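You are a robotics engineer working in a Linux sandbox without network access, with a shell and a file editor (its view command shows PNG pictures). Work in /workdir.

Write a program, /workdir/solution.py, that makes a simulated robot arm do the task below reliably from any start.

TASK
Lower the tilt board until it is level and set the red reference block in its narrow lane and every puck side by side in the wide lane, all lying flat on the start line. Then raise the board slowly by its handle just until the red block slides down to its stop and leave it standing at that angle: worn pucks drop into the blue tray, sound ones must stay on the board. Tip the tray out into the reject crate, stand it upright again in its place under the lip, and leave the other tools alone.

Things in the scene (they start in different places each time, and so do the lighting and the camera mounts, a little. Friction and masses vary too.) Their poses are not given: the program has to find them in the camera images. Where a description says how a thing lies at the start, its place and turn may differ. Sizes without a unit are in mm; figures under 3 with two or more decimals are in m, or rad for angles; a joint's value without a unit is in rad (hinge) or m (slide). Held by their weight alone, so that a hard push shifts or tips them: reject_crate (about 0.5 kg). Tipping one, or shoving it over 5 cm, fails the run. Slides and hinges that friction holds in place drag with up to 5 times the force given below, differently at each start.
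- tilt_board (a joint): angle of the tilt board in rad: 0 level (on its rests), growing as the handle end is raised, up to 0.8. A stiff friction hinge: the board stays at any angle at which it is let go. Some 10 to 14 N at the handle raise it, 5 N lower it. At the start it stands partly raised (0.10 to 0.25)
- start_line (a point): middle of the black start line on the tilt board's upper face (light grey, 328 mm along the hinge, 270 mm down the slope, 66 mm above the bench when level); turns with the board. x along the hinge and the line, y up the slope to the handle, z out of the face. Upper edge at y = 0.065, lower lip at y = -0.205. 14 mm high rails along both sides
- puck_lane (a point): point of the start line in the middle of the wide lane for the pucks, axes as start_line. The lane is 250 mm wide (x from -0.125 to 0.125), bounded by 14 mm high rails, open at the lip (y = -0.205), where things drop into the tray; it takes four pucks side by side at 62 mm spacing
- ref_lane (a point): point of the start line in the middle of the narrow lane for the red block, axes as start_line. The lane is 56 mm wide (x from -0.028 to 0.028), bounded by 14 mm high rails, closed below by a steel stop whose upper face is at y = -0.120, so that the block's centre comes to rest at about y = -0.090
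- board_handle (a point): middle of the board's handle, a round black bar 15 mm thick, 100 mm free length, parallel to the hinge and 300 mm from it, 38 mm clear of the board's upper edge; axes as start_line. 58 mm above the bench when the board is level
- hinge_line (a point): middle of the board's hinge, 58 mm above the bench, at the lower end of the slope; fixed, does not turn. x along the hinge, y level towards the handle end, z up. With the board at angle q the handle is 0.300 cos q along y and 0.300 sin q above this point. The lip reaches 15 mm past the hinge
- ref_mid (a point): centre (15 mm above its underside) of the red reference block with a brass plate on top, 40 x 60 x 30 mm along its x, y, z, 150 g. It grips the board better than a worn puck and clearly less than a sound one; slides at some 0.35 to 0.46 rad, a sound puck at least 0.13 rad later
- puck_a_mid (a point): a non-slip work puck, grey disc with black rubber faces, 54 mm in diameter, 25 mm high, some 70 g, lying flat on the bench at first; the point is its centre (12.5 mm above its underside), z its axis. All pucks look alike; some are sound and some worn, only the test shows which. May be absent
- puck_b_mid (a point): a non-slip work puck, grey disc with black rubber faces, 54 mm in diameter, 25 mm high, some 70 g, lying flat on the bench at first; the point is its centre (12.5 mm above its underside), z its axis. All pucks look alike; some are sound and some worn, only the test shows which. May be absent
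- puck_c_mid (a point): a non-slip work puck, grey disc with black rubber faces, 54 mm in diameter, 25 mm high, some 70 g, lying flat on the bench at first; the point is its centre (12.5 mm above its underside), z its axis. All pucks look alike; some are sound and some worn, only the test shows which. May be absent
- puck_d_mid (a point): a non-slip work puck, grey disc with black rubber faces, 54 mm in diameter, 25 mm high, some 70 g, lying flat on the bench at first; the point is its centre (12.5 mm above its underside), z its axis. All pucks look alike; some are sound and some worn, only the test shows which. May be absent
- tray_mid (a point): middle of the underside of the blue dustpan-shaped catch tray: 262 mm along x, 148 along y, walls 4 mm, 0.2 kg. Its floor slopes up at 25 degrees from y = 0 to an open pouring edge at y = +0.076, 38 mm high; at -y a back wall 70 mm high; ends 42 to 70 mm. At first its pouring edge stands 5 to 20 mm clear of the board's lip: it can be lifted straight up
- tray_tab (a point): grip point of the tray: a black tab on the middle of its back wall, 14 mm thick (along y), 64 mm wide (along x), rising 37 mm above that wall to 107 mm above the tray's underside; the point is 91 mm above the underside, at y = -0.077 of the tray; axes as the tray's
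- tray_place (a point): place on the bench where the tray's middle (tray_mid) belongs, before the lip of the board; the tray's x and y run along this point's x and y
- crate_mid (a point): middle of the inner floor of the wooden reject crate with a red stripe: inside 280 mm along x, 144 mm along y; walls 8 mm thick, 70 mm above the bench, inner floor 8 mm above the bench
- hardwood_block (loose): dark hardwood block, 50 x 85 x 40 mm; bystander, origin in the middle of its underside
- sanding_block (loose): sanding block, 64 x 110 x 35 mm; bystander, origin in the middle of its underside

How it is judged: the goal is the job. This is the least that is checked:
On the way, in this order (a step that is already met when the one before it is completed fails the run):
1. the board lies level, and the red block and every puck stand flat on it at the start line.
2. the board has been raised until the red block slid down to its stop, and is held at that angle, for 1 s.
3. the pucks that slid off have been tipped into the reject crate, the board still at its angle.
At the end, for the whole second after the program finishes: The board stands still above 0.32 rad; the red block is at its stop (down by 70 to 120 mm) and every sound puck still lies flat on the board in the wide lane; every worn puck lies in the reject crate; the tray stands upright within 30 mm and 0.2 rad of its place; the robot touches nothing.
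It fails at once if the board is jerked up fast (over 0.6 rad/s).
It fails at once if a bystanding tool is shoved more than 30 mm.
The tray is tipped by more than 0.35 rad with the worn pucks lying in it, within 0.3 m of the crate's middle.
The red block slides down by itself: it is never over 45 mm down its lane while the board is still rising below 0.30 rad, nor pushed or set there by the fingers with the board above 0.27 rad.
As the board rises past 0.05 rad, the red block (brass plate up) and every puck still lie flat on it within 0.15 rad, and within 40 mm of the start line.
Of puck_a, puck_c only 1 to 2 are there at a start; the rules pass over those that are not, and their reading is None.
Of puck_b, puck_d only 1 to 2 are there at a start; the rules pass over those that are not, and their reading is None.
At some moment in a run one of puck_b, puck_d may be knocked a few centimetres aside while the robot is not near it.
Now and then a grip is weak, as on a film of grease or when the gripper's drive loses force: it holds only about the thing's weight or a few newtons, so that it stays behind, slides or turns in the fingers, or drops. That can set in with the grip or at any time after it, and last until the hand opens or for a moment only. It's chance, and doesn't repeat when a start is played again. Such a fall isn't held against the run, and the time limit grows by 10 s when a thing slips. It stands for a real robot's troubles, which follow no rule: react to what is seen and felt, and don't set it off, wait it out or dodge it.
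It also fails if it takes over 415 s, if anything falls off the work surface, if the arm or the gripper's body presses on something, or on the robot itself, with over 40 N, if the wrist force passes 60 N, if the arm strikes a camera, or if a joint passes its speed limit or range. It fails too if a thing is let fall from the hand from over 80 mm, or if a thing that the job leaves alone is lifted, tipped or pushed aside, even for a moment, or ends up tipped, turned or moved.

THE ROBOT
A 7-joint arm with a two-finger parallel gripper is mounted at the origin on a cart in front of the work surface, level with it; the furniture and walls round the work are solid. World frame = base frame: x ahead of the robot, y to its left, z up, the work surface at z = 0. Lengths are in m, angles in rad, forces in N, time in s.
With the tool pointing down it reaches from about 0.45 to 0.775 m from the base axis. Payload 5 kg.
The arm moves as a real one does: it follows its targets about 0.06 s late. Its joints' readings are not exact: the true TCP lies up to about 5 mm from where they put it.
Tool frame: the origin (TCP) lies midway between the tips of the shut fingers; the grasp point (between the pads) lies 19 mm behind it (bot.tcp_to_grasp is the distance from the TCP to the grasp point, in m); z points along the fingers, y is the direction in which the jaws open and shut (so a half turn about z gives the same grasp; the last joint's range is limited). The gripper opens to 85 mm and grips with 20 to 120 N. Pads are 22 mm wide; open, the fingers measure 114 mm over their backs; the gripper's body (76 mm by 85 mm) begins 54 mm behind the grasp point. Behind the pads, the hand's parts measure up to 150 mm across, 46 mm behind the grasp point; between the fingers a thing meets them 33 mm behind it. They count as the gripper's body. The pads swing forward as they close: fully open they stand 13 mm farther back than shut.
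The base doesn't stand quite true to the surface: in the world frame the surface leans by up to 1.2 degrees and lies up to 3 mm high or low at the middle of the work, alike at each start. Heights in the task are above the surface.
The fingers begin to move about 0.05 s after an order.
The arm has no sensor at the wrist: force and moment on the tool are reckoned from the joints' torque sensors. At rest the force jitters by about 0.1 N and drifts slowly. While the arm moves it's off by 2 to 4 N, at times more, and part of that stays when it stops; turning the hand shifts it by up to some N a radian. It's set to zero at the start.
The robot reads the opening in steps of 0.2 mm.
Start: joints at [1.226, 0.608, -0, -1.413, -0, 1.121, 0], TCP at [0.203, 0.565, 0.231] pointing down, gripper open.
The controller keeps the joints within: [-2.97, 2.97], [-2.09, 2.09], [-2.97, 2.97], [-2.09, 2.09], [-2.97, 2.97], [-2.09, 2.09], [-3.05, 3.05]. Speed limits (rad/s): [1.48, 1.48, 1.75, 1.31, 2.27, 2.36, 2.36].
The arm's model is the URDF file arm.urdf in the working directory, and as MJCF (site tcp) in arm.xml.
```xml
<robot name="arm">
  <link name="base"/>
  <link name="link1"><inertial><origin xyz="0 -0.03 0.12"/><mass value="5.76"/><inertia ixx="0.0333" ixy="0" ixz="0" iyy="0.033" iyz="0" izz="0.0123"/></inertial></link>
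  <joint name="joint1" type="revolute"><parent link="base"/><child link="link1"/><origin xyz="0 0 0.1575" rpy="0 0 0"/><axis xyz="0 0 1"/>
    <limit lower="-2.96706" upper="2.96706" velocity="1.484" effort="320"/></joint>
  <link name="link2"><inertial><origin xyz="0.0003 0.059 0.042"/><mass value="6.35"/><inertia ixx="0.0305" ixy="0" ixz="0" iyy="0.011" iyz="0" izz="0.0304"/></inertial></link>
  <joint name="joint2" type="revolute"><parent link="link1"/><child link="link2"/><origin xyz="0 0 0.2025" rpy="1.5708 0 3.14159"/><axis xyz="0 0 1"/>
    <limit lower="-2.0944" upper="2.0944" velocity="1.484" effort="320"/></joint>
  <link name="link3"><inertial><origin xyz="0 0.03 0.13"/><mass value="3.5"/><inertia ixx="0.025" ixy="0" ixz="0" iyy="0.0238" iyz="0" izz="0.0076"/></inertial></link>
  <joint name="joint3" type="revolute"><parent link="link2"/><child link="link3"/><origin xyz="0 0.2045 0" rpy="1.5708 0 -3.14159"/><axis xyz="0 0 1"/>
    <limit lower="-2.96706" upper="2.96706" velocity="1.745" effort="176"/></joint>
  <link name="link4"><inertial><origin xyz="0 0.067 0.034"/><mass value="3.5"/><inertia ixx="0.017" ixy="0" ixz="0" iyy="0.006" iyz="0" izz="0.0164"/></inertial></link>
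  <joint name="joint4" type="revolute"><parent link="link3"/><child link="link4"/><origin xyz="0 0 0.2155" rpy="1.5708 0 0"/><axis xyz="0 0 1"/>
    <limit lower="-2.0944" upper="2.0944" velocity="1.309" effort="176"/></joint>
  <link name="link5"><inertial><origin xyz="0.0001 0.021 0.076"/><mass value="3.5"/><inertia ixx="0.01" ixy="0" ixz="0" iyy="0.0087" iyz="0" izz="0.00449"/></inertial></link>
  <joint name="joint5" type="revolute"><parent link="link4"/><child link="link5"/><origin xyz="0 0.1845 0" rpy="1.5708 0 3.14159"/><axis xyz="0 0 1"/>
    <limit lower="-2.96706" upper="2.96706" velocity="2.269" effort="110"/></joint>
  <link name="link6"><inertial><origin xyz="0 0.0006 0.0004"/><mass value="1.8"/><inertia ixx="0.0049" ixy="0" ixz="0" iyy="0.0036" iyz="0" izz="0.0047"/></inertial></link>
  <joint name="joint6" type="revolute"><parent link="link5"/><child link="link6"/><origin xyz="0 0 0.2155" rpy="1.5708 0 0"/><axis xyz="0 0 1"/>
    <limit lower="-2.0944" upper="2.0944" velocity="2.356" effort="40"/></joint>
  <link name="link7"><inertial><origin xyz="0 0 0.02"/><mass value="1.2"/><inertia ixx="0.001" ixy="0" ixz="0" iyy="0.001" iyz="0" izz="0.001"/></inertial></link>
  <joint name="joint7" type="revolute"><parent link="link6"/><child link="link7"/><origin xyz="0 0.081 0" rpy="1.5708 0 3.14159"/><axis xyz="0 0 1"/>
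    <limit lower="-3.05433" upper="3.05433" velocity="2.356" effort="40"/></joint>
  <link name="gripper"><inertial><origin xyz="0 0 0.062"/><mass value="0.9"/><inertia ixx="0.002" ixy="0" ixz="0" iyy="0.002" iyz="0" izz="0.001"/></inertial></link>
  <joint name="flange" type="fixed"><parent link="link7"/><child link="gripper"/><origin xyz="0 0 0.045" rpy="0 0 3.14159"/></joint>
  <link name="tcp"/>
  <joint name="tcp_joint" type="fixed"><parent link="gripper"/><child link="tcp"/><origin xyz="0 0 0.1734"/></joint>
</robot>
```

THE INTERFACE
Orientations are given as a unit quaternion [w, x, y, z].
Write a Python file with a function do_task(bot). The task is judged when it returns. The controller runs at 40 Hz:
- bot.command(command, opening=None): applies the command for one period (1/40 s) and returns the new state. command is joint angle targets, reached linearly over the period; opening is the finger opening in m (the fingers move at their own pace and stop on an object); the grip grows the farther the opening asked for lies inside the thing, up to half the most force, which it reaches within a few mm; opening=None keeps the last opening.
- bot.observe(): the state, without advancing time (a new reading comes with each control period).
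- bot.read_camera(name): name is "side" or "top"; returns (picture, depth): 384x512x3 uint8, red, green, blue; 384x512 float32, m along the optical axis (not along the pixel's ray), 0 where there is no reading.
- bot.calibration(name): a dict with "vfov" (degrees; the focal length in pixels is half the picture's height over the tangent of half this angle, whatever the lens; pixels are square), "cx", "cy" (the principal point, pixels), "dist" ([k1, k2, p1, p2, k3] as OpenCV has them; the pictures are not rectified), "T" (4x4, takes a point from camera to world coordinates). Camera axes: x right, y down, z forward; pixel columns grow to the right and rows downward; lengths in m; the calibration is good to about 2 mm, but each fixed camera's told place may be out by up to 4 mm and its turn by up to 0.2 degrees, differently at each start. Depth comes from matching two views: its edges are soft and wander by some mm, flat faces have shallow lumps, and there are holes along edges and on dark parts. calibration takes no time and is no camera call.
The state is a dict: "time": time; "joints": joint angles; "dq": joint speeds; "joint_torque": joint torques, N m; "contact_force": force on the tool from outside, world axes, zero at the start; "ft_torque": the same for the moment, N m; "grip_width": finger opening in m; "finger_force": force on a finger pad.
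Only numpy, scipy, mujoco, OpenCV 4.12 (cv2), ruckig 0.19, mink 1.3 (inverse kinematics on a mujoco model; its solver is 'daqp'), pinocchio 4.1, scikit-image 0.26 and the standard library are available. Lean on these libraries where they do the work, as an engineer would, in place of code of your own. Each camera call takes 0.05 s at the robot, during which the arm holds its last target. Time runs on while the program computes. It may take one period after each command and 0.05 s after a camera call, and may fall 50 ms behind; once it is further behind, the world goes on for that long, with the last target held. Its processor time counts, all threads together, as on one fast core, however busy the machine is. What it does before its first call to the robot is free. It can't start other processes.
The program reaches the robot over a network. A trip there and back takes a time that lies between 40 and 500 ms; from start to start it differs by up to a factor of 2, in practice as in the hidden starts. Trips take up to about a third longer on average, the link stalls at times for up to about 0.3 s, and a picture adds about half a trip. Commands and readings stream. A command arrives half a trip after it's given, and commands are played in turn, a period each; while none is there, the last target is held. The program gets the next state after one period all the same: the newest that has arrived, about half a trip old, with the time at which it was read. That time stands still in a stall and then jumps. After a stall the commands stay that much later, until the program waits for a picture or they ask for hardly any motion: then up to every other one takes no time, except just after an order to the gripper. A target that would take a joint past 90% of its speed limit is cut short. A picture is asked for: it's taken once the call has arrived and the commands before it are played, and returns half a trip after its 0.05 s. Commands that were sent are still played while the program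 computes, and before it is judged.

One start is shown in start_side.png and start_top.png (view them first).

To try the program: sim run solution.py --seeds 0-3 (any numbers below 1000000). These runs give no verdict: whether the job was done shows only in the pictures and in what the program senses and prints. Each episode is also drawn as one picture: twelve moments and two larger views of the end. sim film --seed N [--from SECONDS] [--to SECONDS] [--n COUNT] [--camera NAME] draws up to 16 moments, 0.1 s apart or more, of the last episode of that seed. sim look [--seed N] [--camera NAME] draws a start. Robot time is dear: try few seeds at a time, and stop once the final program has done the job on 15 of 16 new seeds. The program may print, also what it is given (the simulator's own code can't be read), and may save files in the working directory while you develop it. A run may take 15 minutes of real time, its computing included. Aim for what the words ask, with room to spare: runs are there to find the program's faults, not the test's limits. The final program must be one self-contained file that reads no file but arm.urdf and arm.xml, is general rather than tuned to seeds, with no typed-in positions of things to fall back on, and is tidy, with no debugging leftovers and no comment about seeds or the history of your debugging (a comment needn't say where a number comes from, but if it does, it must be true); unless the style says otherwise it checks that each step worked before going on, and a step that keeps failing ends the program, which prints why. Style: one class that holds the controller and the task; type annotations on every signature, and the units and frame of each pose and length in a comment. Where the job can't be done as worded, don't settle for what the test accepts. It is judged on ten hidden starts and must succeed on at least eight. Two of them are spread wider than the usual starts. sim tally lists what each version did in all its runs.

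```bash
cd /workdir; ls -la; cat arm.xml; sim --help; nproc; free -g
```

View /workdir/start_side.png

View /workdir/start_top.png

```text
total 608
drwxr-xr-x  3 agent agent   4096 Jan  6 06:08 .
drwxr-xr-x 23 root  root    4096 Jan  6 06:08 ..
-rw-r--r--  1 agent agent   3293 Jan  1  1970 arm.urdf
-rw-r--r--  1 agent agent   2247 Jan  1  1970 arm.xml
drwxr-xr-x  2 agent agent   4096 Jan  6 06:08 pics
-rw-r--r--  1 agent agent 341444 Jan  1  1970 start_side.png
-rw-r--r--  1 agent agent 257518 Jan  1  1970 start_top.png
<mujoco model="arm">
  <compiler angle="radian" eulerseq="XYZ"/>
  <worldbody>
    <body name="link1" pos="0 0 0.1575" euler="0 0 0">
      <joint name="joint1" axis="0 0 1" range="-2.96706 2.96706" armature="6.59"/>
      <inertial pos="0 -0.03 0.12" mass="5.76" fullinertia="0.0333 0.033 0.0123 0 0 0"/>
      <body name="link2" pos="0 0 0.2025" euler="1.5708 0 3.14159">
        <joint name="joint2" axis="0 0 1" range="-2.0944 2.0944" armature="6.58"/>
        <inertial pos="0.0003 0.059 0.042" mass="6.35" fullinertia="0.0305 0.011 0.0304 0 0 0"/>
        <body name="link3" pos="0 0.2045 0" euler="1.5708 0 -3.14159">
          <joint name="joint3" axis="0 0 1" range="-2.96706 2.96706" armature="3.12"/>
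          <inertial pos="0 0.03 0.13" mass="3.5" fullinertia="0.025 0.0238 0.0076 0 0 0"/>
          <body name="link4" pos="0 0 0.2155" euler="1.5708 0 0">
            <joint name="joint4" axis="0 0 1" range="-2.0944 2.0944" armature="3.12"/>
            <inertial pos="0 0.067 0.034" mass="3.5" fullinertia="0.017 0.006 0.0164 0 0 0"/>
            <body name="link5" pos="0 0.1845 0" euler="1.5708 0 3.14159">
              <joint name="joint5" axis="0 0 1" range="-2.96706 2.96706" armature="1.76"/>
              <inertial pos="0.0001 0.021 0.076" mass="3.5" fullinertia="0.01 0.0087 0.00449 0 0 0"/>
              <body name="link6" pos="0 0 0.2155" euler="1.5708 0 0">
                <joint name="joint6" axis="0 0 1" range="-2.0944 2.0944" armature="0.512"/>
                <inertial pos="0 0.0006 0.0004" mass="1.8" fullinertia="0.0049 0.0036 0.0047 0 0 0"/>
                <body name="link7" pos="0 0.081 0" euler="1.5708 0 3.14159">
                  <joint name="joint7" axis="0 0 1" range="-3.05433 3.05433" armature="0.504"/>
                  <inertial pos="0 0 0.02" mass="1.2" fullinertia="0.001 0.001 0.001 0 0 0"/>
                  <body name="gripper" pos="0 0 0.045" euler="0 0 3.14159">
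                    <inertial pos="0 0 0.062" mass="0.9" diaginertia="0.002 0.002 0.001"/>
                    <site name="tcp" pos="0 0 0.1734"/>
                  </body>
                </body>
              </body>
            </body>
          </body>
        </body>
      </body>
    </body>
  </worldbody>
</mujoco>usage: sim [-h] {run,look,film,tally} ...

positional arguments:
  {run,look,film,tally}

options:
  -h, --help            show this help message and exit
4
               total        used        free      shared  buff/cache   available
Mem:               7           0           6           0           0           7
Swap:              0           0           0
```

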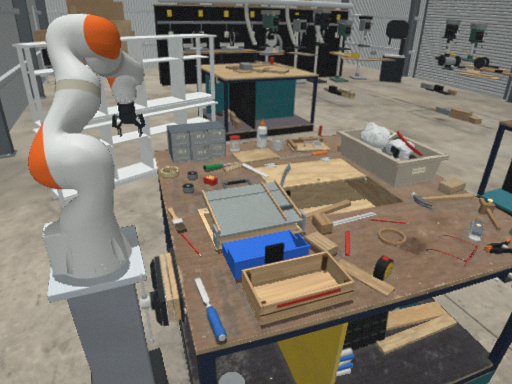

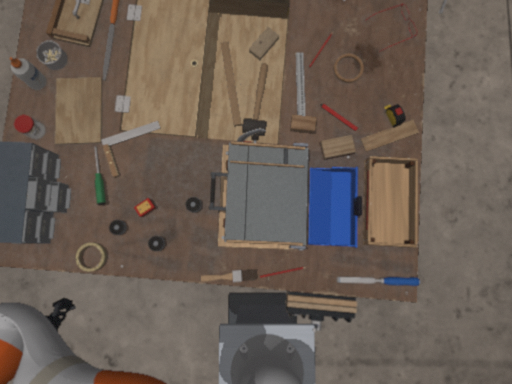

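```bash
cd /workdir; sim run --help; sim look --help; sim film --help; sim tally --help; sim look --seed 1; sim look --seed 1 --camera top; ls pics; python3 -c "
import cv2
for n in ['top','side']:
    im=cv2.imread(f'start_{n}.png'); cv2.imwrite(f'/tmp/{n}.png',cv2.resize(im,None,fx=3,fy=3,interpolation=cv2.INTER_CUBIC))
"; python3 -c "import matplotlib; print(matplotlib.__version__)"
```

View /tmp/top.png

View /tmp/side.png

```text
usage: sim run [-h] [--seeds SEEDS] [--film] program

positional arguments:
  program

options:
  -h, --help     show this help message and exit
  --seeds SEEDS
  --film
usage: sim look [-h] [--seed SEED] [--camera CAMERA]

options:
  -h, --help       show this help message and exit
  --seed SEED
  --camera CAMERA
usage: sim film [-h] [--seed SEED] [--from START] [--to STOP] [--n N]
                [--camera CAMERA]

options:
  -h, --help       show this help message and exit
  --seed SEED
  --from START
  --to STOP
  --n N
  --camera CAMERA
usage: sim tally [-h] [program]

positional arguments:
  program

options:
  -h, --help  show this help message and exit
picture: /workdir/pics/look_1.png
picture: /workdir/pics/look_2.png
look_1.png
look_2.png
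Traceback (most recent call last):
  File "<string>", line 1, in <module>
    import matplotlib; print(matplotlib.__version__)
    ^^^^^^^^^^^^^^^^^
ModuleNotFoundError: No module named 'matplotlib'
```

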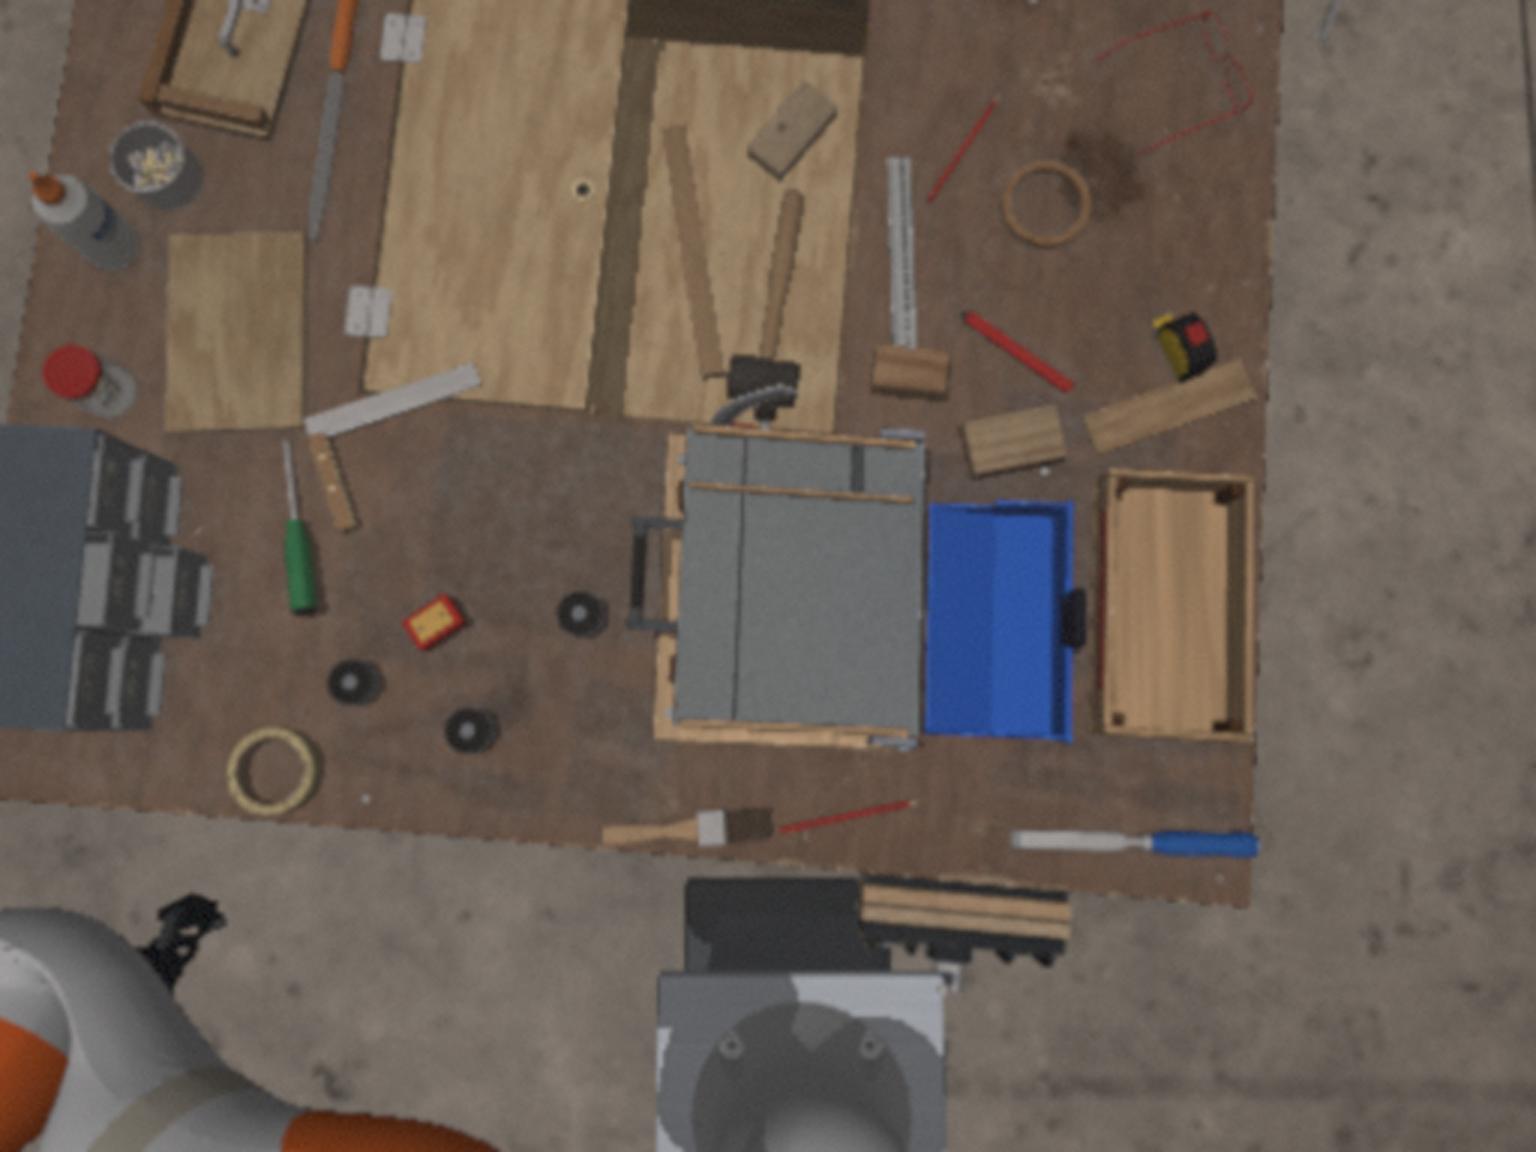

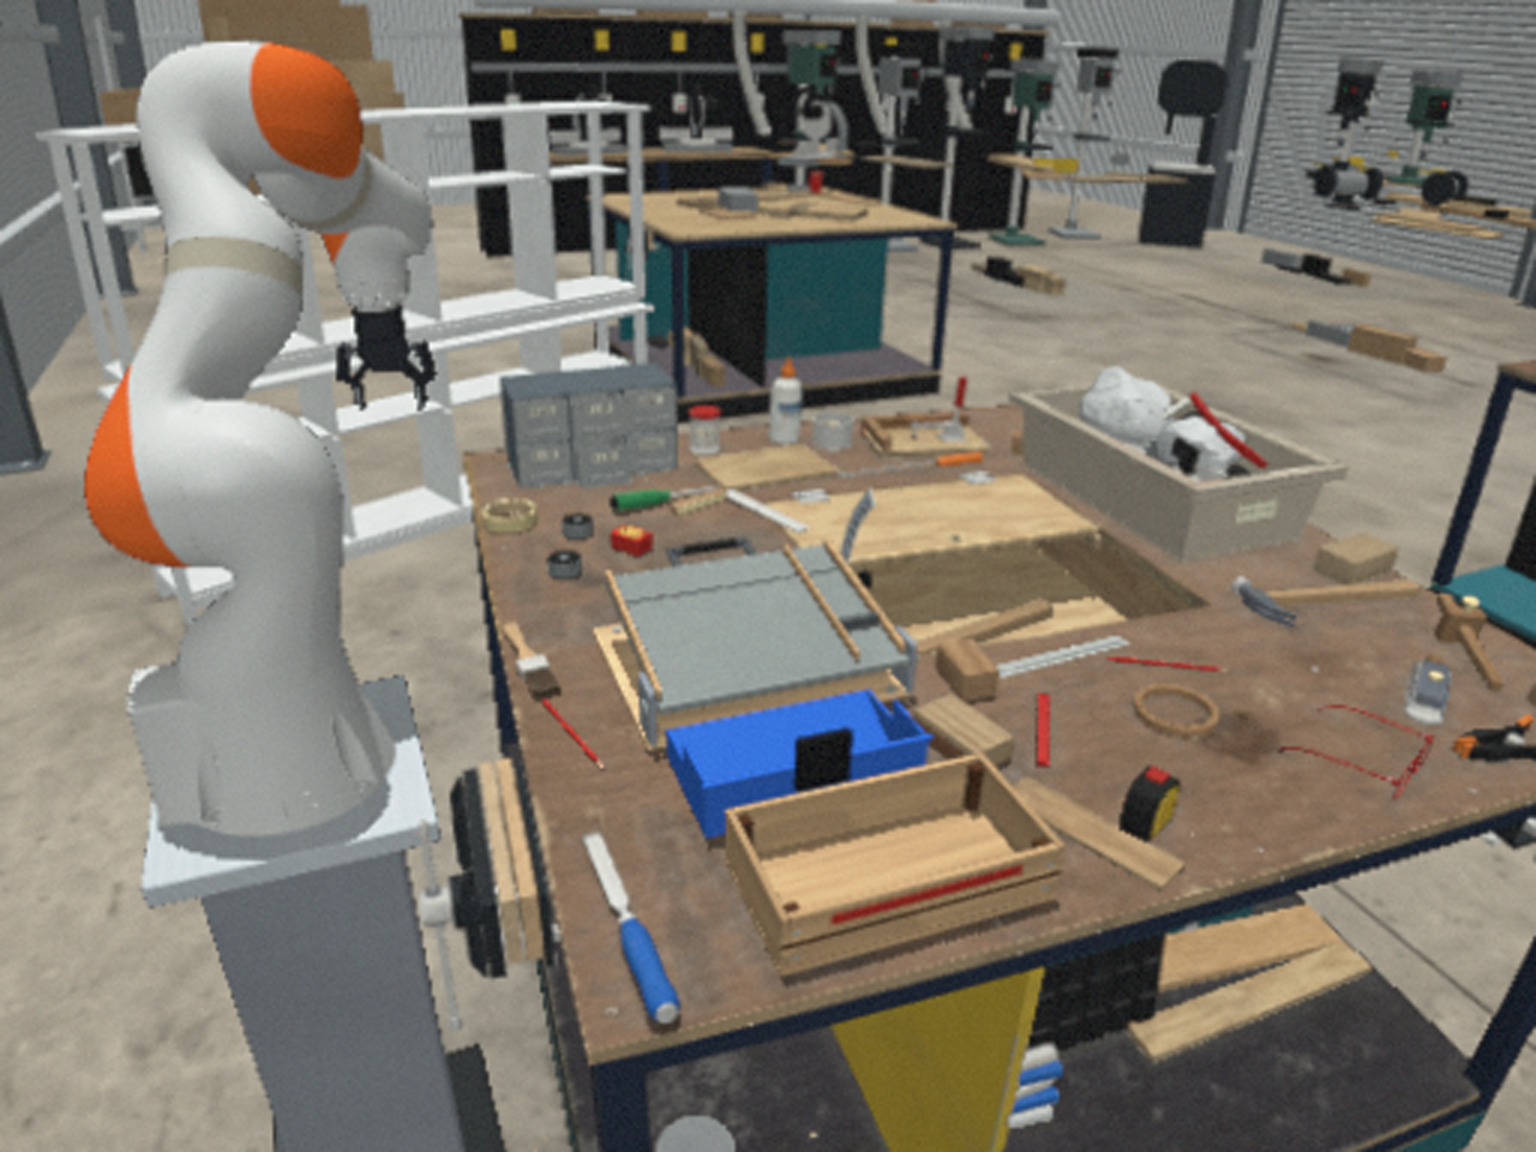

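```bash
cd /workdir; mkdir -p dev data; cat > dev/cap.py <<'E'
import numpy as np, pickle, time, os
def do_task(bot):
    out={}
    s=bot.observe(); print(s, bot.tcp_to_grasp)
    for n in ['top','side']:
        out[n+'_cal']=bot.calibration(n)
        out[n]=[]
        for k in range(3):
            out[n].append(bot.read_camera(n)); print(n, bot.observe()['time'])
    print(out['top_cal'],out['side_cal'])
    pickle.dump(out,open(f'data/cap_{time.time_ns()}.pkl','wb'))
E
sim run dev/cap.py --seeds 0-7; ls data pics
```

```text
seed 0: ran (4.98 s)
  peaks (forces smoothed over 0.04 s; joint_speed as a share of its limit): {'wrist_N': 0.03, 'joint_speed': 0.0}
  printed:
    {'time': 0.0, 'joints': array([ 1.22598291e+00,  6.07790692e-01,  3.24646945e-05, -1.41319322e+00,
           -6.13915975e-08,  1.12055594e+00,  3.20920222e-05]), 'dq': array([-1.55231761e-03, -7.23714843e-04, -1.07244868e-03,  6.39712151e-06,
            9.40929164e-04,  2.56012814e-03,  3.88362822e-04]), 'joint_torque': array([ 2.53860865e-01, -5.85247378e+01, -4.39277357e-01,  2.37880413e+01,
           -6.34941731e-01,  3.44517267e-02,  7.03293230e-03]), 'contact_force': array([0., 0., 0.]), 'ft_torque': array([-0.00380612, -0.00246194, -0.00572501]), 'finger_force': 0.0, 'grip_width': 0.085405} 0.0187
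    top 0.4167
    top 1.075
    top 1.6417
    side 2.275
    side 2.8083
    side 3.5167
    {'vfov': 50.62711899093681, 'cx': 253.60861830266754, 'cy': 192.69009771067988, 'dist': array([0.02800874, 0.        , 0.        , 0.        , 0.        ]), 'T': array([[ 0.00408179, -0.99051877,  0.13731679,  0.42636699],
           [-0.99997216, -0.00318517,  0.00674862,  0.04709873],
           [-0.00624726, -0.13734052, -0.99050419,  1.40527005],
           [ 0.        ,  0.        ,  0.        ,  1.        ]])} {'vfov': 57.60790073661876, 'cx': 253.28646893186027, 'cy': 188.82850222985311, 'dist': array([-0.07622423,  0.        ,  0.        ,  0.        ,  0.        ]), 'T': array([[ 0.91020258, -0.19469815,  0.36554603,  0.07854327],
           [-0.41385031, -0.39325383,  0.82102335, -1.12143113],
           [-0.01609935, -0.89857891, -0.43851654,  0.71993731],
           [ 0.        ,  0.        ,  0.        ,  1.        ]])}
seed 1: ran (4.3 s)
  peaks (forces smoothed over 0.04 s; joint_speed as a share of its limit): {'wrist_N': 0.03, 'joint_speed': 0.0}
  printed:
    {'time': 0.0, 'joints': array([ 1.22600347e+00,  6.07809541e-01,  3.78100373e-06, -1.41321370e+00,
            5.74877252e-06,  1.12061034e+00, -8.56183027e-06]), 'dq': array([-0.00132184, -0.00013837,  0.00193463,  0.00136991,  0.00113878,
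            0.00136375,  0.00083992]), 'joint_torque': array([ 2.54890599e-01, -5.85170756e+01, -4.35593860e-01,  2.37971623e+01,
           -6.28116342e-01,  3.73945475e-02,  6.91296289e-03]), 'contact_force': array([0., 0., 0.]), 'ft_torque': array([ 0.0056495 , -0.01292579,  0.00382423]), 'finger_force': 0.0, 'grip_width': 0.085405} 0.0187
    top 0.35
    top 0.8167
    top 1.2917
    side 1.7917
    side 2.35
    side 2.825
    {'vfov': 50.62711899093681, 'cx': 253.60861830266754, 'cy': 192.69009771067988, 'dist': array([0.02800874, 0.        , 0.        , 0.        , 0.        ]), 'T': array([[-1.93031804e-02, -9.93439690e-01,  1.12716327e-01,
             4.28639580e-01],
           [-9.99810156e-01,  1.94792131e-02,  4.60515578e-04,
             3.56778549e-02],
           [-2.65311982e-03, -1.12686039e-01, -9.93627102e-01,
             1.40229569e+00],
           [ 0.00000000e+00,  0.00000000e+00,  0.00000000e+00,
             1.00000000e+00]])} {'vfov': 57.60790073661876, 'cx': 253.28646893186027, 'cy': 188.82850222985311, 'dist': array([-0.07622423,  0.        ,  0.        ,  0.        ,  0.        ]), 'T': array([[ 0.91581857, -0.19154962,  0.35296613,  0.09589065],
           [-0.40155849, -0.42538629,  0.81104703, -1.11642552],
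           [-0.0052088 , -0.88450848, -0.46649504,  0.74307794],
           [ 0.        ,  0.        ,  0.        ,  1.        ]])}
seed 2: ran (3.83 s)
  peaks (forces smoothed over 0.04 s; joint_speed as a share of its limit): {'wrist_N': 0.03, 'joint_speed': 0.0}
  printed:
    {'time': 0.0, 'joints': array([ 1.22603116e+00,  6.07810245e-01,  1.70094109e-05, -1.41319514e+00,
           -1.66285519e-05,  1.12062685e+00,  5.14540918e-06]), 'dq': array([ 0.00100634,  0.00049049,  0.00117743, -0.00114266,  0.00094421,
            0.00055953,  0.00035271]), 'joint_torque': array([ 2.53722636e-01, -5.85241086e+01, -4.47045620e-01,  2.37879577e+01,
           -6.32842590e-01,  3.49717492e-02, -1.25494617e-03]), 'contact_force': array([0., 0., 0.]), 'ft_torque': array([ 0.00142281,  0.00742287, -0.00404277]), 'finger_force': 0.0, 'grip_width': 0.085405} 0.0187
    top 0.2833
    top 0.725
    top 1.125
    side 1.55
    side 1.975
    side 2.3917
    {'vfov': 50.62711899093681, 'cx': 253.60861830266754, 'cy': 192.69009771067988, 'dist': array([0.02800874, 0.        , 0.        , 0.        , 0.        ]), 'T': array([[-0.02885267, -0.99074088,  0.13266515,  0.41295194],
           [-0.9994767 ,  0.030536  ,  0.01067115,  0.02888646],
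           [-0.0146234 , -0.13228783, -0.99110347,  1.42875288],
           [ 0.        ,  0.        ,  0.        ,  1.        ]])} {'vfov': 57.60790073661876, 'cx': 253.28646893186027, 'cy': 188.82850222985311, 'dist': array([-0.07622423,  0.        ,  0.        ,  0.        ,  0.        ]), 'T': array([[ 0.91610914, -0.18528366,  0.35554747,  0.10045742],
           [-0.40070693, -0.39362263,  0.82734224, -1.1226659 ],
           [-0.01334147, -0.90040612, -0.43484574,  0.73779393],
           [ 0.        ,  0.        ,  0.        ,  1.        ]])}
seed 3: ran (5.44 s)
  peaks (forces smoothed over 0.04 s; joint_speed as a share of its limit): {'wrist_N': 0.03, 'joint_speed': 0.0}
  printed:
    {'time': 0.0, 'joints': array([ 1.22601121e+00,  6.07806545e-01, -3.53363254e-06, -1.41319748e+00,
            3.34309129e-05,  1.12059951e+00,  1.16310367e-05]), 'dq': array([ 1.83619472e-04,  8.01556243e-04, -7.81583286e-05, -7.75683260e-04,
            1.80598214e-04, -7.91638404e-04,  1.47167779e-04]), 'joint_torque': array([ 2.61501764e-01, -5.85208366e+01, -4.43045271e-01,  2.37809602e+01,
           -6.33041793e-01,  3.94190811e-02,  8.51209636e-03]), 'contact_force': array([0., 0., 0.]), 'ft_torque': array([-0.00375999, -0.00522706, -0.00799308]), 'finger_force': 0.0, 'grip_width': 0.085405} 0.0187
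    top 0.4833
    top 1.1333
    top 1.7333
    side 2.525
    side 3.25
    side 3.9417
    {'vfov': 50.62711899093681, 'cx': 253.60861830266754, 'cy': 192.69009771067988, 'dist': array([0.02800874, 0.        , 0.        , 0.        , 0.        ]), 'T': array([[-0.01244776, -0.9926714 ,  0.12020208,  0.42847074],
           [-0.99982894,  0.01400096,  0.01208563,  0.02837455],
           [-0.01368   , -0.12003108, -0.99267588,  1.42420768],
           [ 0.        ,  0.        ,  0.        ,  1.        ]])} {'vfov': 57.60790073661876, 'cx': 253.28646893186027, 'cy': 188.82850222985311, 'dist': array([-0.07622423,  0.        ,  0.        ,  0.        ,  0.        ]), 'T': array([[ 0.91864794, -0.15175467,  0.36476908,  0.07809295],
           [-0.39392278, -0.4223635 ,  0.81635404, -1.1259841 ],
           [ 0.03017961, -0.89363281, -0.44778298,  0.73393921],
           [ 0.        ,  0.        ,  0.        ,  1.        ]])}
seed 4: ran (4.69 s)
  peaks (forces smoothed over 0.04 s; joint_speed as a share of its limit): {'wrist_N': 0.03, 'joint_speed': 0.0}
  printed:
    {'time': 0.0, 'joints': array([ 1.22600832e+00,  6.07810407e-01,  1.12014017e-05, -1.41318099e+00,
            1.00392164e-05,  1.12059810e+00, -3.30023554e-05]), 'dq': array([-0.00043188, -0.00077087, -0.00049071,  0.00037812,  0.0007851 ,
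           -0.00014836,  0.00014308]), 'joint_torque': array([ 2.56472349e-01, -5.85303097e+01, -4.45845287e-01,  2.37893629e+01,
           -6.36527422e-01,  4.50588768e-02, -3.11111265e-03]), 'contact_force': array([0., 0., 0.]), 'ft_torque': array([ 0.01484649, -0.01066337,  0.01594343]), 'finger_force': 0.0, 'grip_width': 0.085405} 0.0187
    top 0.3583
    top 1.025
    top 1.5833
    side 2.0917
    side 2.6417
    side 3.2417
    {'vfov': 50.62711899093681, 'cx': 253.60861830266754, 'cy': 192.69009771067988, 'dist': array([0.02800874, 0.        , 0.        , 0.        , 0.        ]), 'T': array([[-3.14398952e-02, -9.89768741e-01,  1.39173890e-01,
             4.30439151e-01],
           [-9.99498581e-01,  3.16568714e-02, -6.54927931e-04,
             3.41962134e-02],
           [-3.75758275e-03, -1.39124697e-01, -9.90267741e-01,
             1.39976892e+00],
           [ 0.00000000e+00,  0.00000000e+00,  0.00000000e+00,
             1.00000000e+00]])} {'vfov': 57.60790073661876, 'cx': 253.28646893186027, 'cy': 188.82850222985311, 'dist': array([-0.07622423,  0.        ,  0.        ,  0.        ,  0.        ]), 'T': array([[ 0.91426609, -0.16151693,  0.37152361,  0.08499653],
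           [-0.40440244, -0.41821166,  0.81336196, -1.11447049],
           [ 0.02400378, -0.89387432, -0.44767458,  0.74351604],
           [ 0.        ,  0.        ,  0.        ,  1.        ]])}
seed 5: ran (4.5 s)
  peaks (forces smoothed over 0.04 s; joint_speed as a share of its limit): {'wrist_N': 0.03, 'joint_speed': 0.0}
  printed:
    {'time': 0.0, 'joints': array([ 1.22601276e+00,  6.07788598e-01,  5.85331700e-06, -1.41322885e+00,
            1.39464064e-05,  1.12057226e+00, -3.92318976e-05]), 'dq': array([-7.49251954e-04, -1.46809293e-03,  7.12174012e-04, -1.81730260e-05,
            8.75340577e-04, -1.82050824e-03, -7.70743835e-04]), 'joint_torque': array([ 2.59668233e-01, -5.85321707e+01, -4.38822761e-01,  2.37774334e+01,
           -6.37910084e-01,  3.30688548e-02,  1.01597594e-02]), 'contact_force': array([0., 0., 0.]), 'ft_torque': array([-0.0012547 ,  0.00335843,  0.0053836 ]), 'finger_force': 0.0, 'grip_width': 0.085405} 0.0187
    top 0.475
    top 0.9667
    top 1.4583
    side 1.925
    side 2.5167
    side 3.0417
    {'vfov': 50.62711899093681, 'cx': 253.60861830266754, 'cy': 192.69009771067988, 'dist': array([0.02800874, 0.        , 0.        , 0.        , 0.        ]), 'T': array([[-0.01838961, -0.98933838,  0.14446938,  0.40400211],
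           [-0.99980528,  0.01923042,  0.00442558,  0.03449649],
           [-0.0071566 , -0.14435986, -0.98949937,  1.4289885 ],
           [ 0.        ,  0.        ,  0.        ,  1.        ]])} {'vfov': 57.60790073661876, 'cx': 253.28646893186027, 'cy': 188.82850222985311, 'dist': array([-0.07622423,  0.        ,  0.        ,  0.        ,  0.        ]), 'T': array([[ 0.9236668 , -0.18078933,  0.33786811,  0.1080651 ],
           [-0.3829139 , -0.4015946 ,  0.83192471, -1.12629541],
           [-0.0147171 , -0.89779563, -0.44016635,  0.72785899],
           [ 0.        ,  0.        ,  0.        ,  1.        ]])}
seed 6: ran (4.64 s)
  peaks (forces smoothed over 0.04 s; joint_speed as a share of its limit): {'wrist_N': 0.03, 'joint_speed': 0.0}
  printed:
    {'time': 0.0, 'joints': array([ 1.22598106e+00,  6.07785220e-01,  5.11041840e-06, -1.41320630e+00,
           -2.34638820e-05,  1.12062330e+00, -3.64527532e-06]), 'dq': array([ 0.00012773, -0.00089426, -0.00027008,  0.0004947 ,  0.00050139,
           -0.00024465,  0.00029234]), 'joint_torque': array([ 2.62970265e-01, -5.85174727e+01, -4.38950361e-01,  2.37894158e+01,
           -6.41295814e-01,  3.88992897e-02,  1.56336571e-03]), 'contact_force': array([0., 0., 0.]), 'ft_torque': array([0.00653162, 0.00237693, 0.00302941]), 'finger_force': 0.0, 'grip_width': 0.085405} 0.0187
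    top 0.35
    top 0.95
    top 1.5083
    side 2.075
    side 2.6583
    side 3.125
    {'vfov': 50.62711899093681, 'cx': 253.60861830266754, 'cy': 192.69009771067988, 'dist': array([0.02800874, 0.        , 0.        , 0.        , 0.        ]), 'T': array([[ 0.02303635, -0.99129528,  0.12962636,  0.41267105],
           [-0.9996726 , -0.02139609,  0.01403236,  0.01527846],
           [-0.01113672, -0.12990718, -0.99146361,  1.42836169],
           [ 0.        ,  0.        ,  0.        ,  1.        ]])} {'vfov': 57.60790073661876, 'cx': 253.28646893186027, 'cy': 188.82850222985311, 'dist': array([-0.07622423,  0.        ,  0.        ,  0.        ,  0.        ]), 'T': array([[ 0.91867462, -0.16941966,  0.35683879,  0.082036  ],
           [-0.39492353, -0.41337451,  0.8204614 , -1.12855889],
           [ 0.00850577, -0.8946611 , -0.44666448,  0.74255033],
           [ 0.        ,  0.        ,  0.        ,  1.        ]])}
seed 7: ran (4.37 s)
  peaks (forces smoothed over 0.04 s; joint_speed as a share of its limit): {'wrist_N': 0.03, 'joint_speed': 0.0}
  printed:
    {'time': 0.0, 'joints': array([ 1.22598860e+00,  6.07811109e-01,  7.28033650e-07, -1.41323674e+00,
            1.02050207e-05,  1.12057892e+00, -4.72640107e-06]), 'dq': array([ 9.51705152e-05,  6.73966716e-05,  1.52632081e-03, -8.96899164e-04,
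            7.61405561e-04,  7.83987768e-04, -4.47146525e-04]), 'joint_torque': array([ 2.69582935e-01, -5.85294216e+01, -4.51693778e-01,  2.37965064e+01,
           -6.37090790e-01,  2.62140831e-02,  7.59608763e-03]), 'contact_force': array([0., 0., 0.]), 'ft_torque': array([-0.00797298,  0.00533938,  0.01446473]), 'finger_force': 0.0, 'grip_width': 0.085405} 0.0187
    top 0.4333
    top 0.8917
    top 1.275
    side 1.8583
    side 2.4
    side 2.9083
    {'vfov': 50.62711899093681, 'cx': 253.60861830266754, 'cy': 192.69009771067988, 'dist': array([0.02800874, 0.        , 0.        , 0.        , 0.        ]), 'T': array([[-0.01674864, -0.99286516,  0.11806037,  0.43049148],
           [-0.99971421,  0.01461462, -0.01891836,  0.04569199],
           [ 0.01705797, -0.11834349, -0.99282619,  1.39859741],
           [ 0.        ,  0.        ,  0.        ,  1.        ]])} {'vfov': 57.60790073661876, 'cx': 253.28646893186027, 'cy': 188.82850222985311, 'dist': array([-0.07622423,  0.        ,  0.        ,  0.        ,  0.        ]), 'T': array([[ 0.9217806 , -0.14553531,  0.35936055,  0.08088722],
           [-0.38698811, -0.40197196,  0.82985465, -1.14150181],
           [ 0.02367971, -0.90401218, -0.42685039,  0.7128233 ],
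           [ 0.        ,  0.        ,  0.        ,  1.        ]])}
8 run
data:
cap_1799215798324206367.pkl
cap_1799215799143884319.pkl
cap_1799215801489011749.pkl
cap_1799215801870315962.pkl
cap_1799215834592376409.pkl
cap_1799215834778901269.pkl
cap_1799215835880084042.pkl
cap_1799215836695493808.pkl

pics:
look_1.png
look_2.png
```

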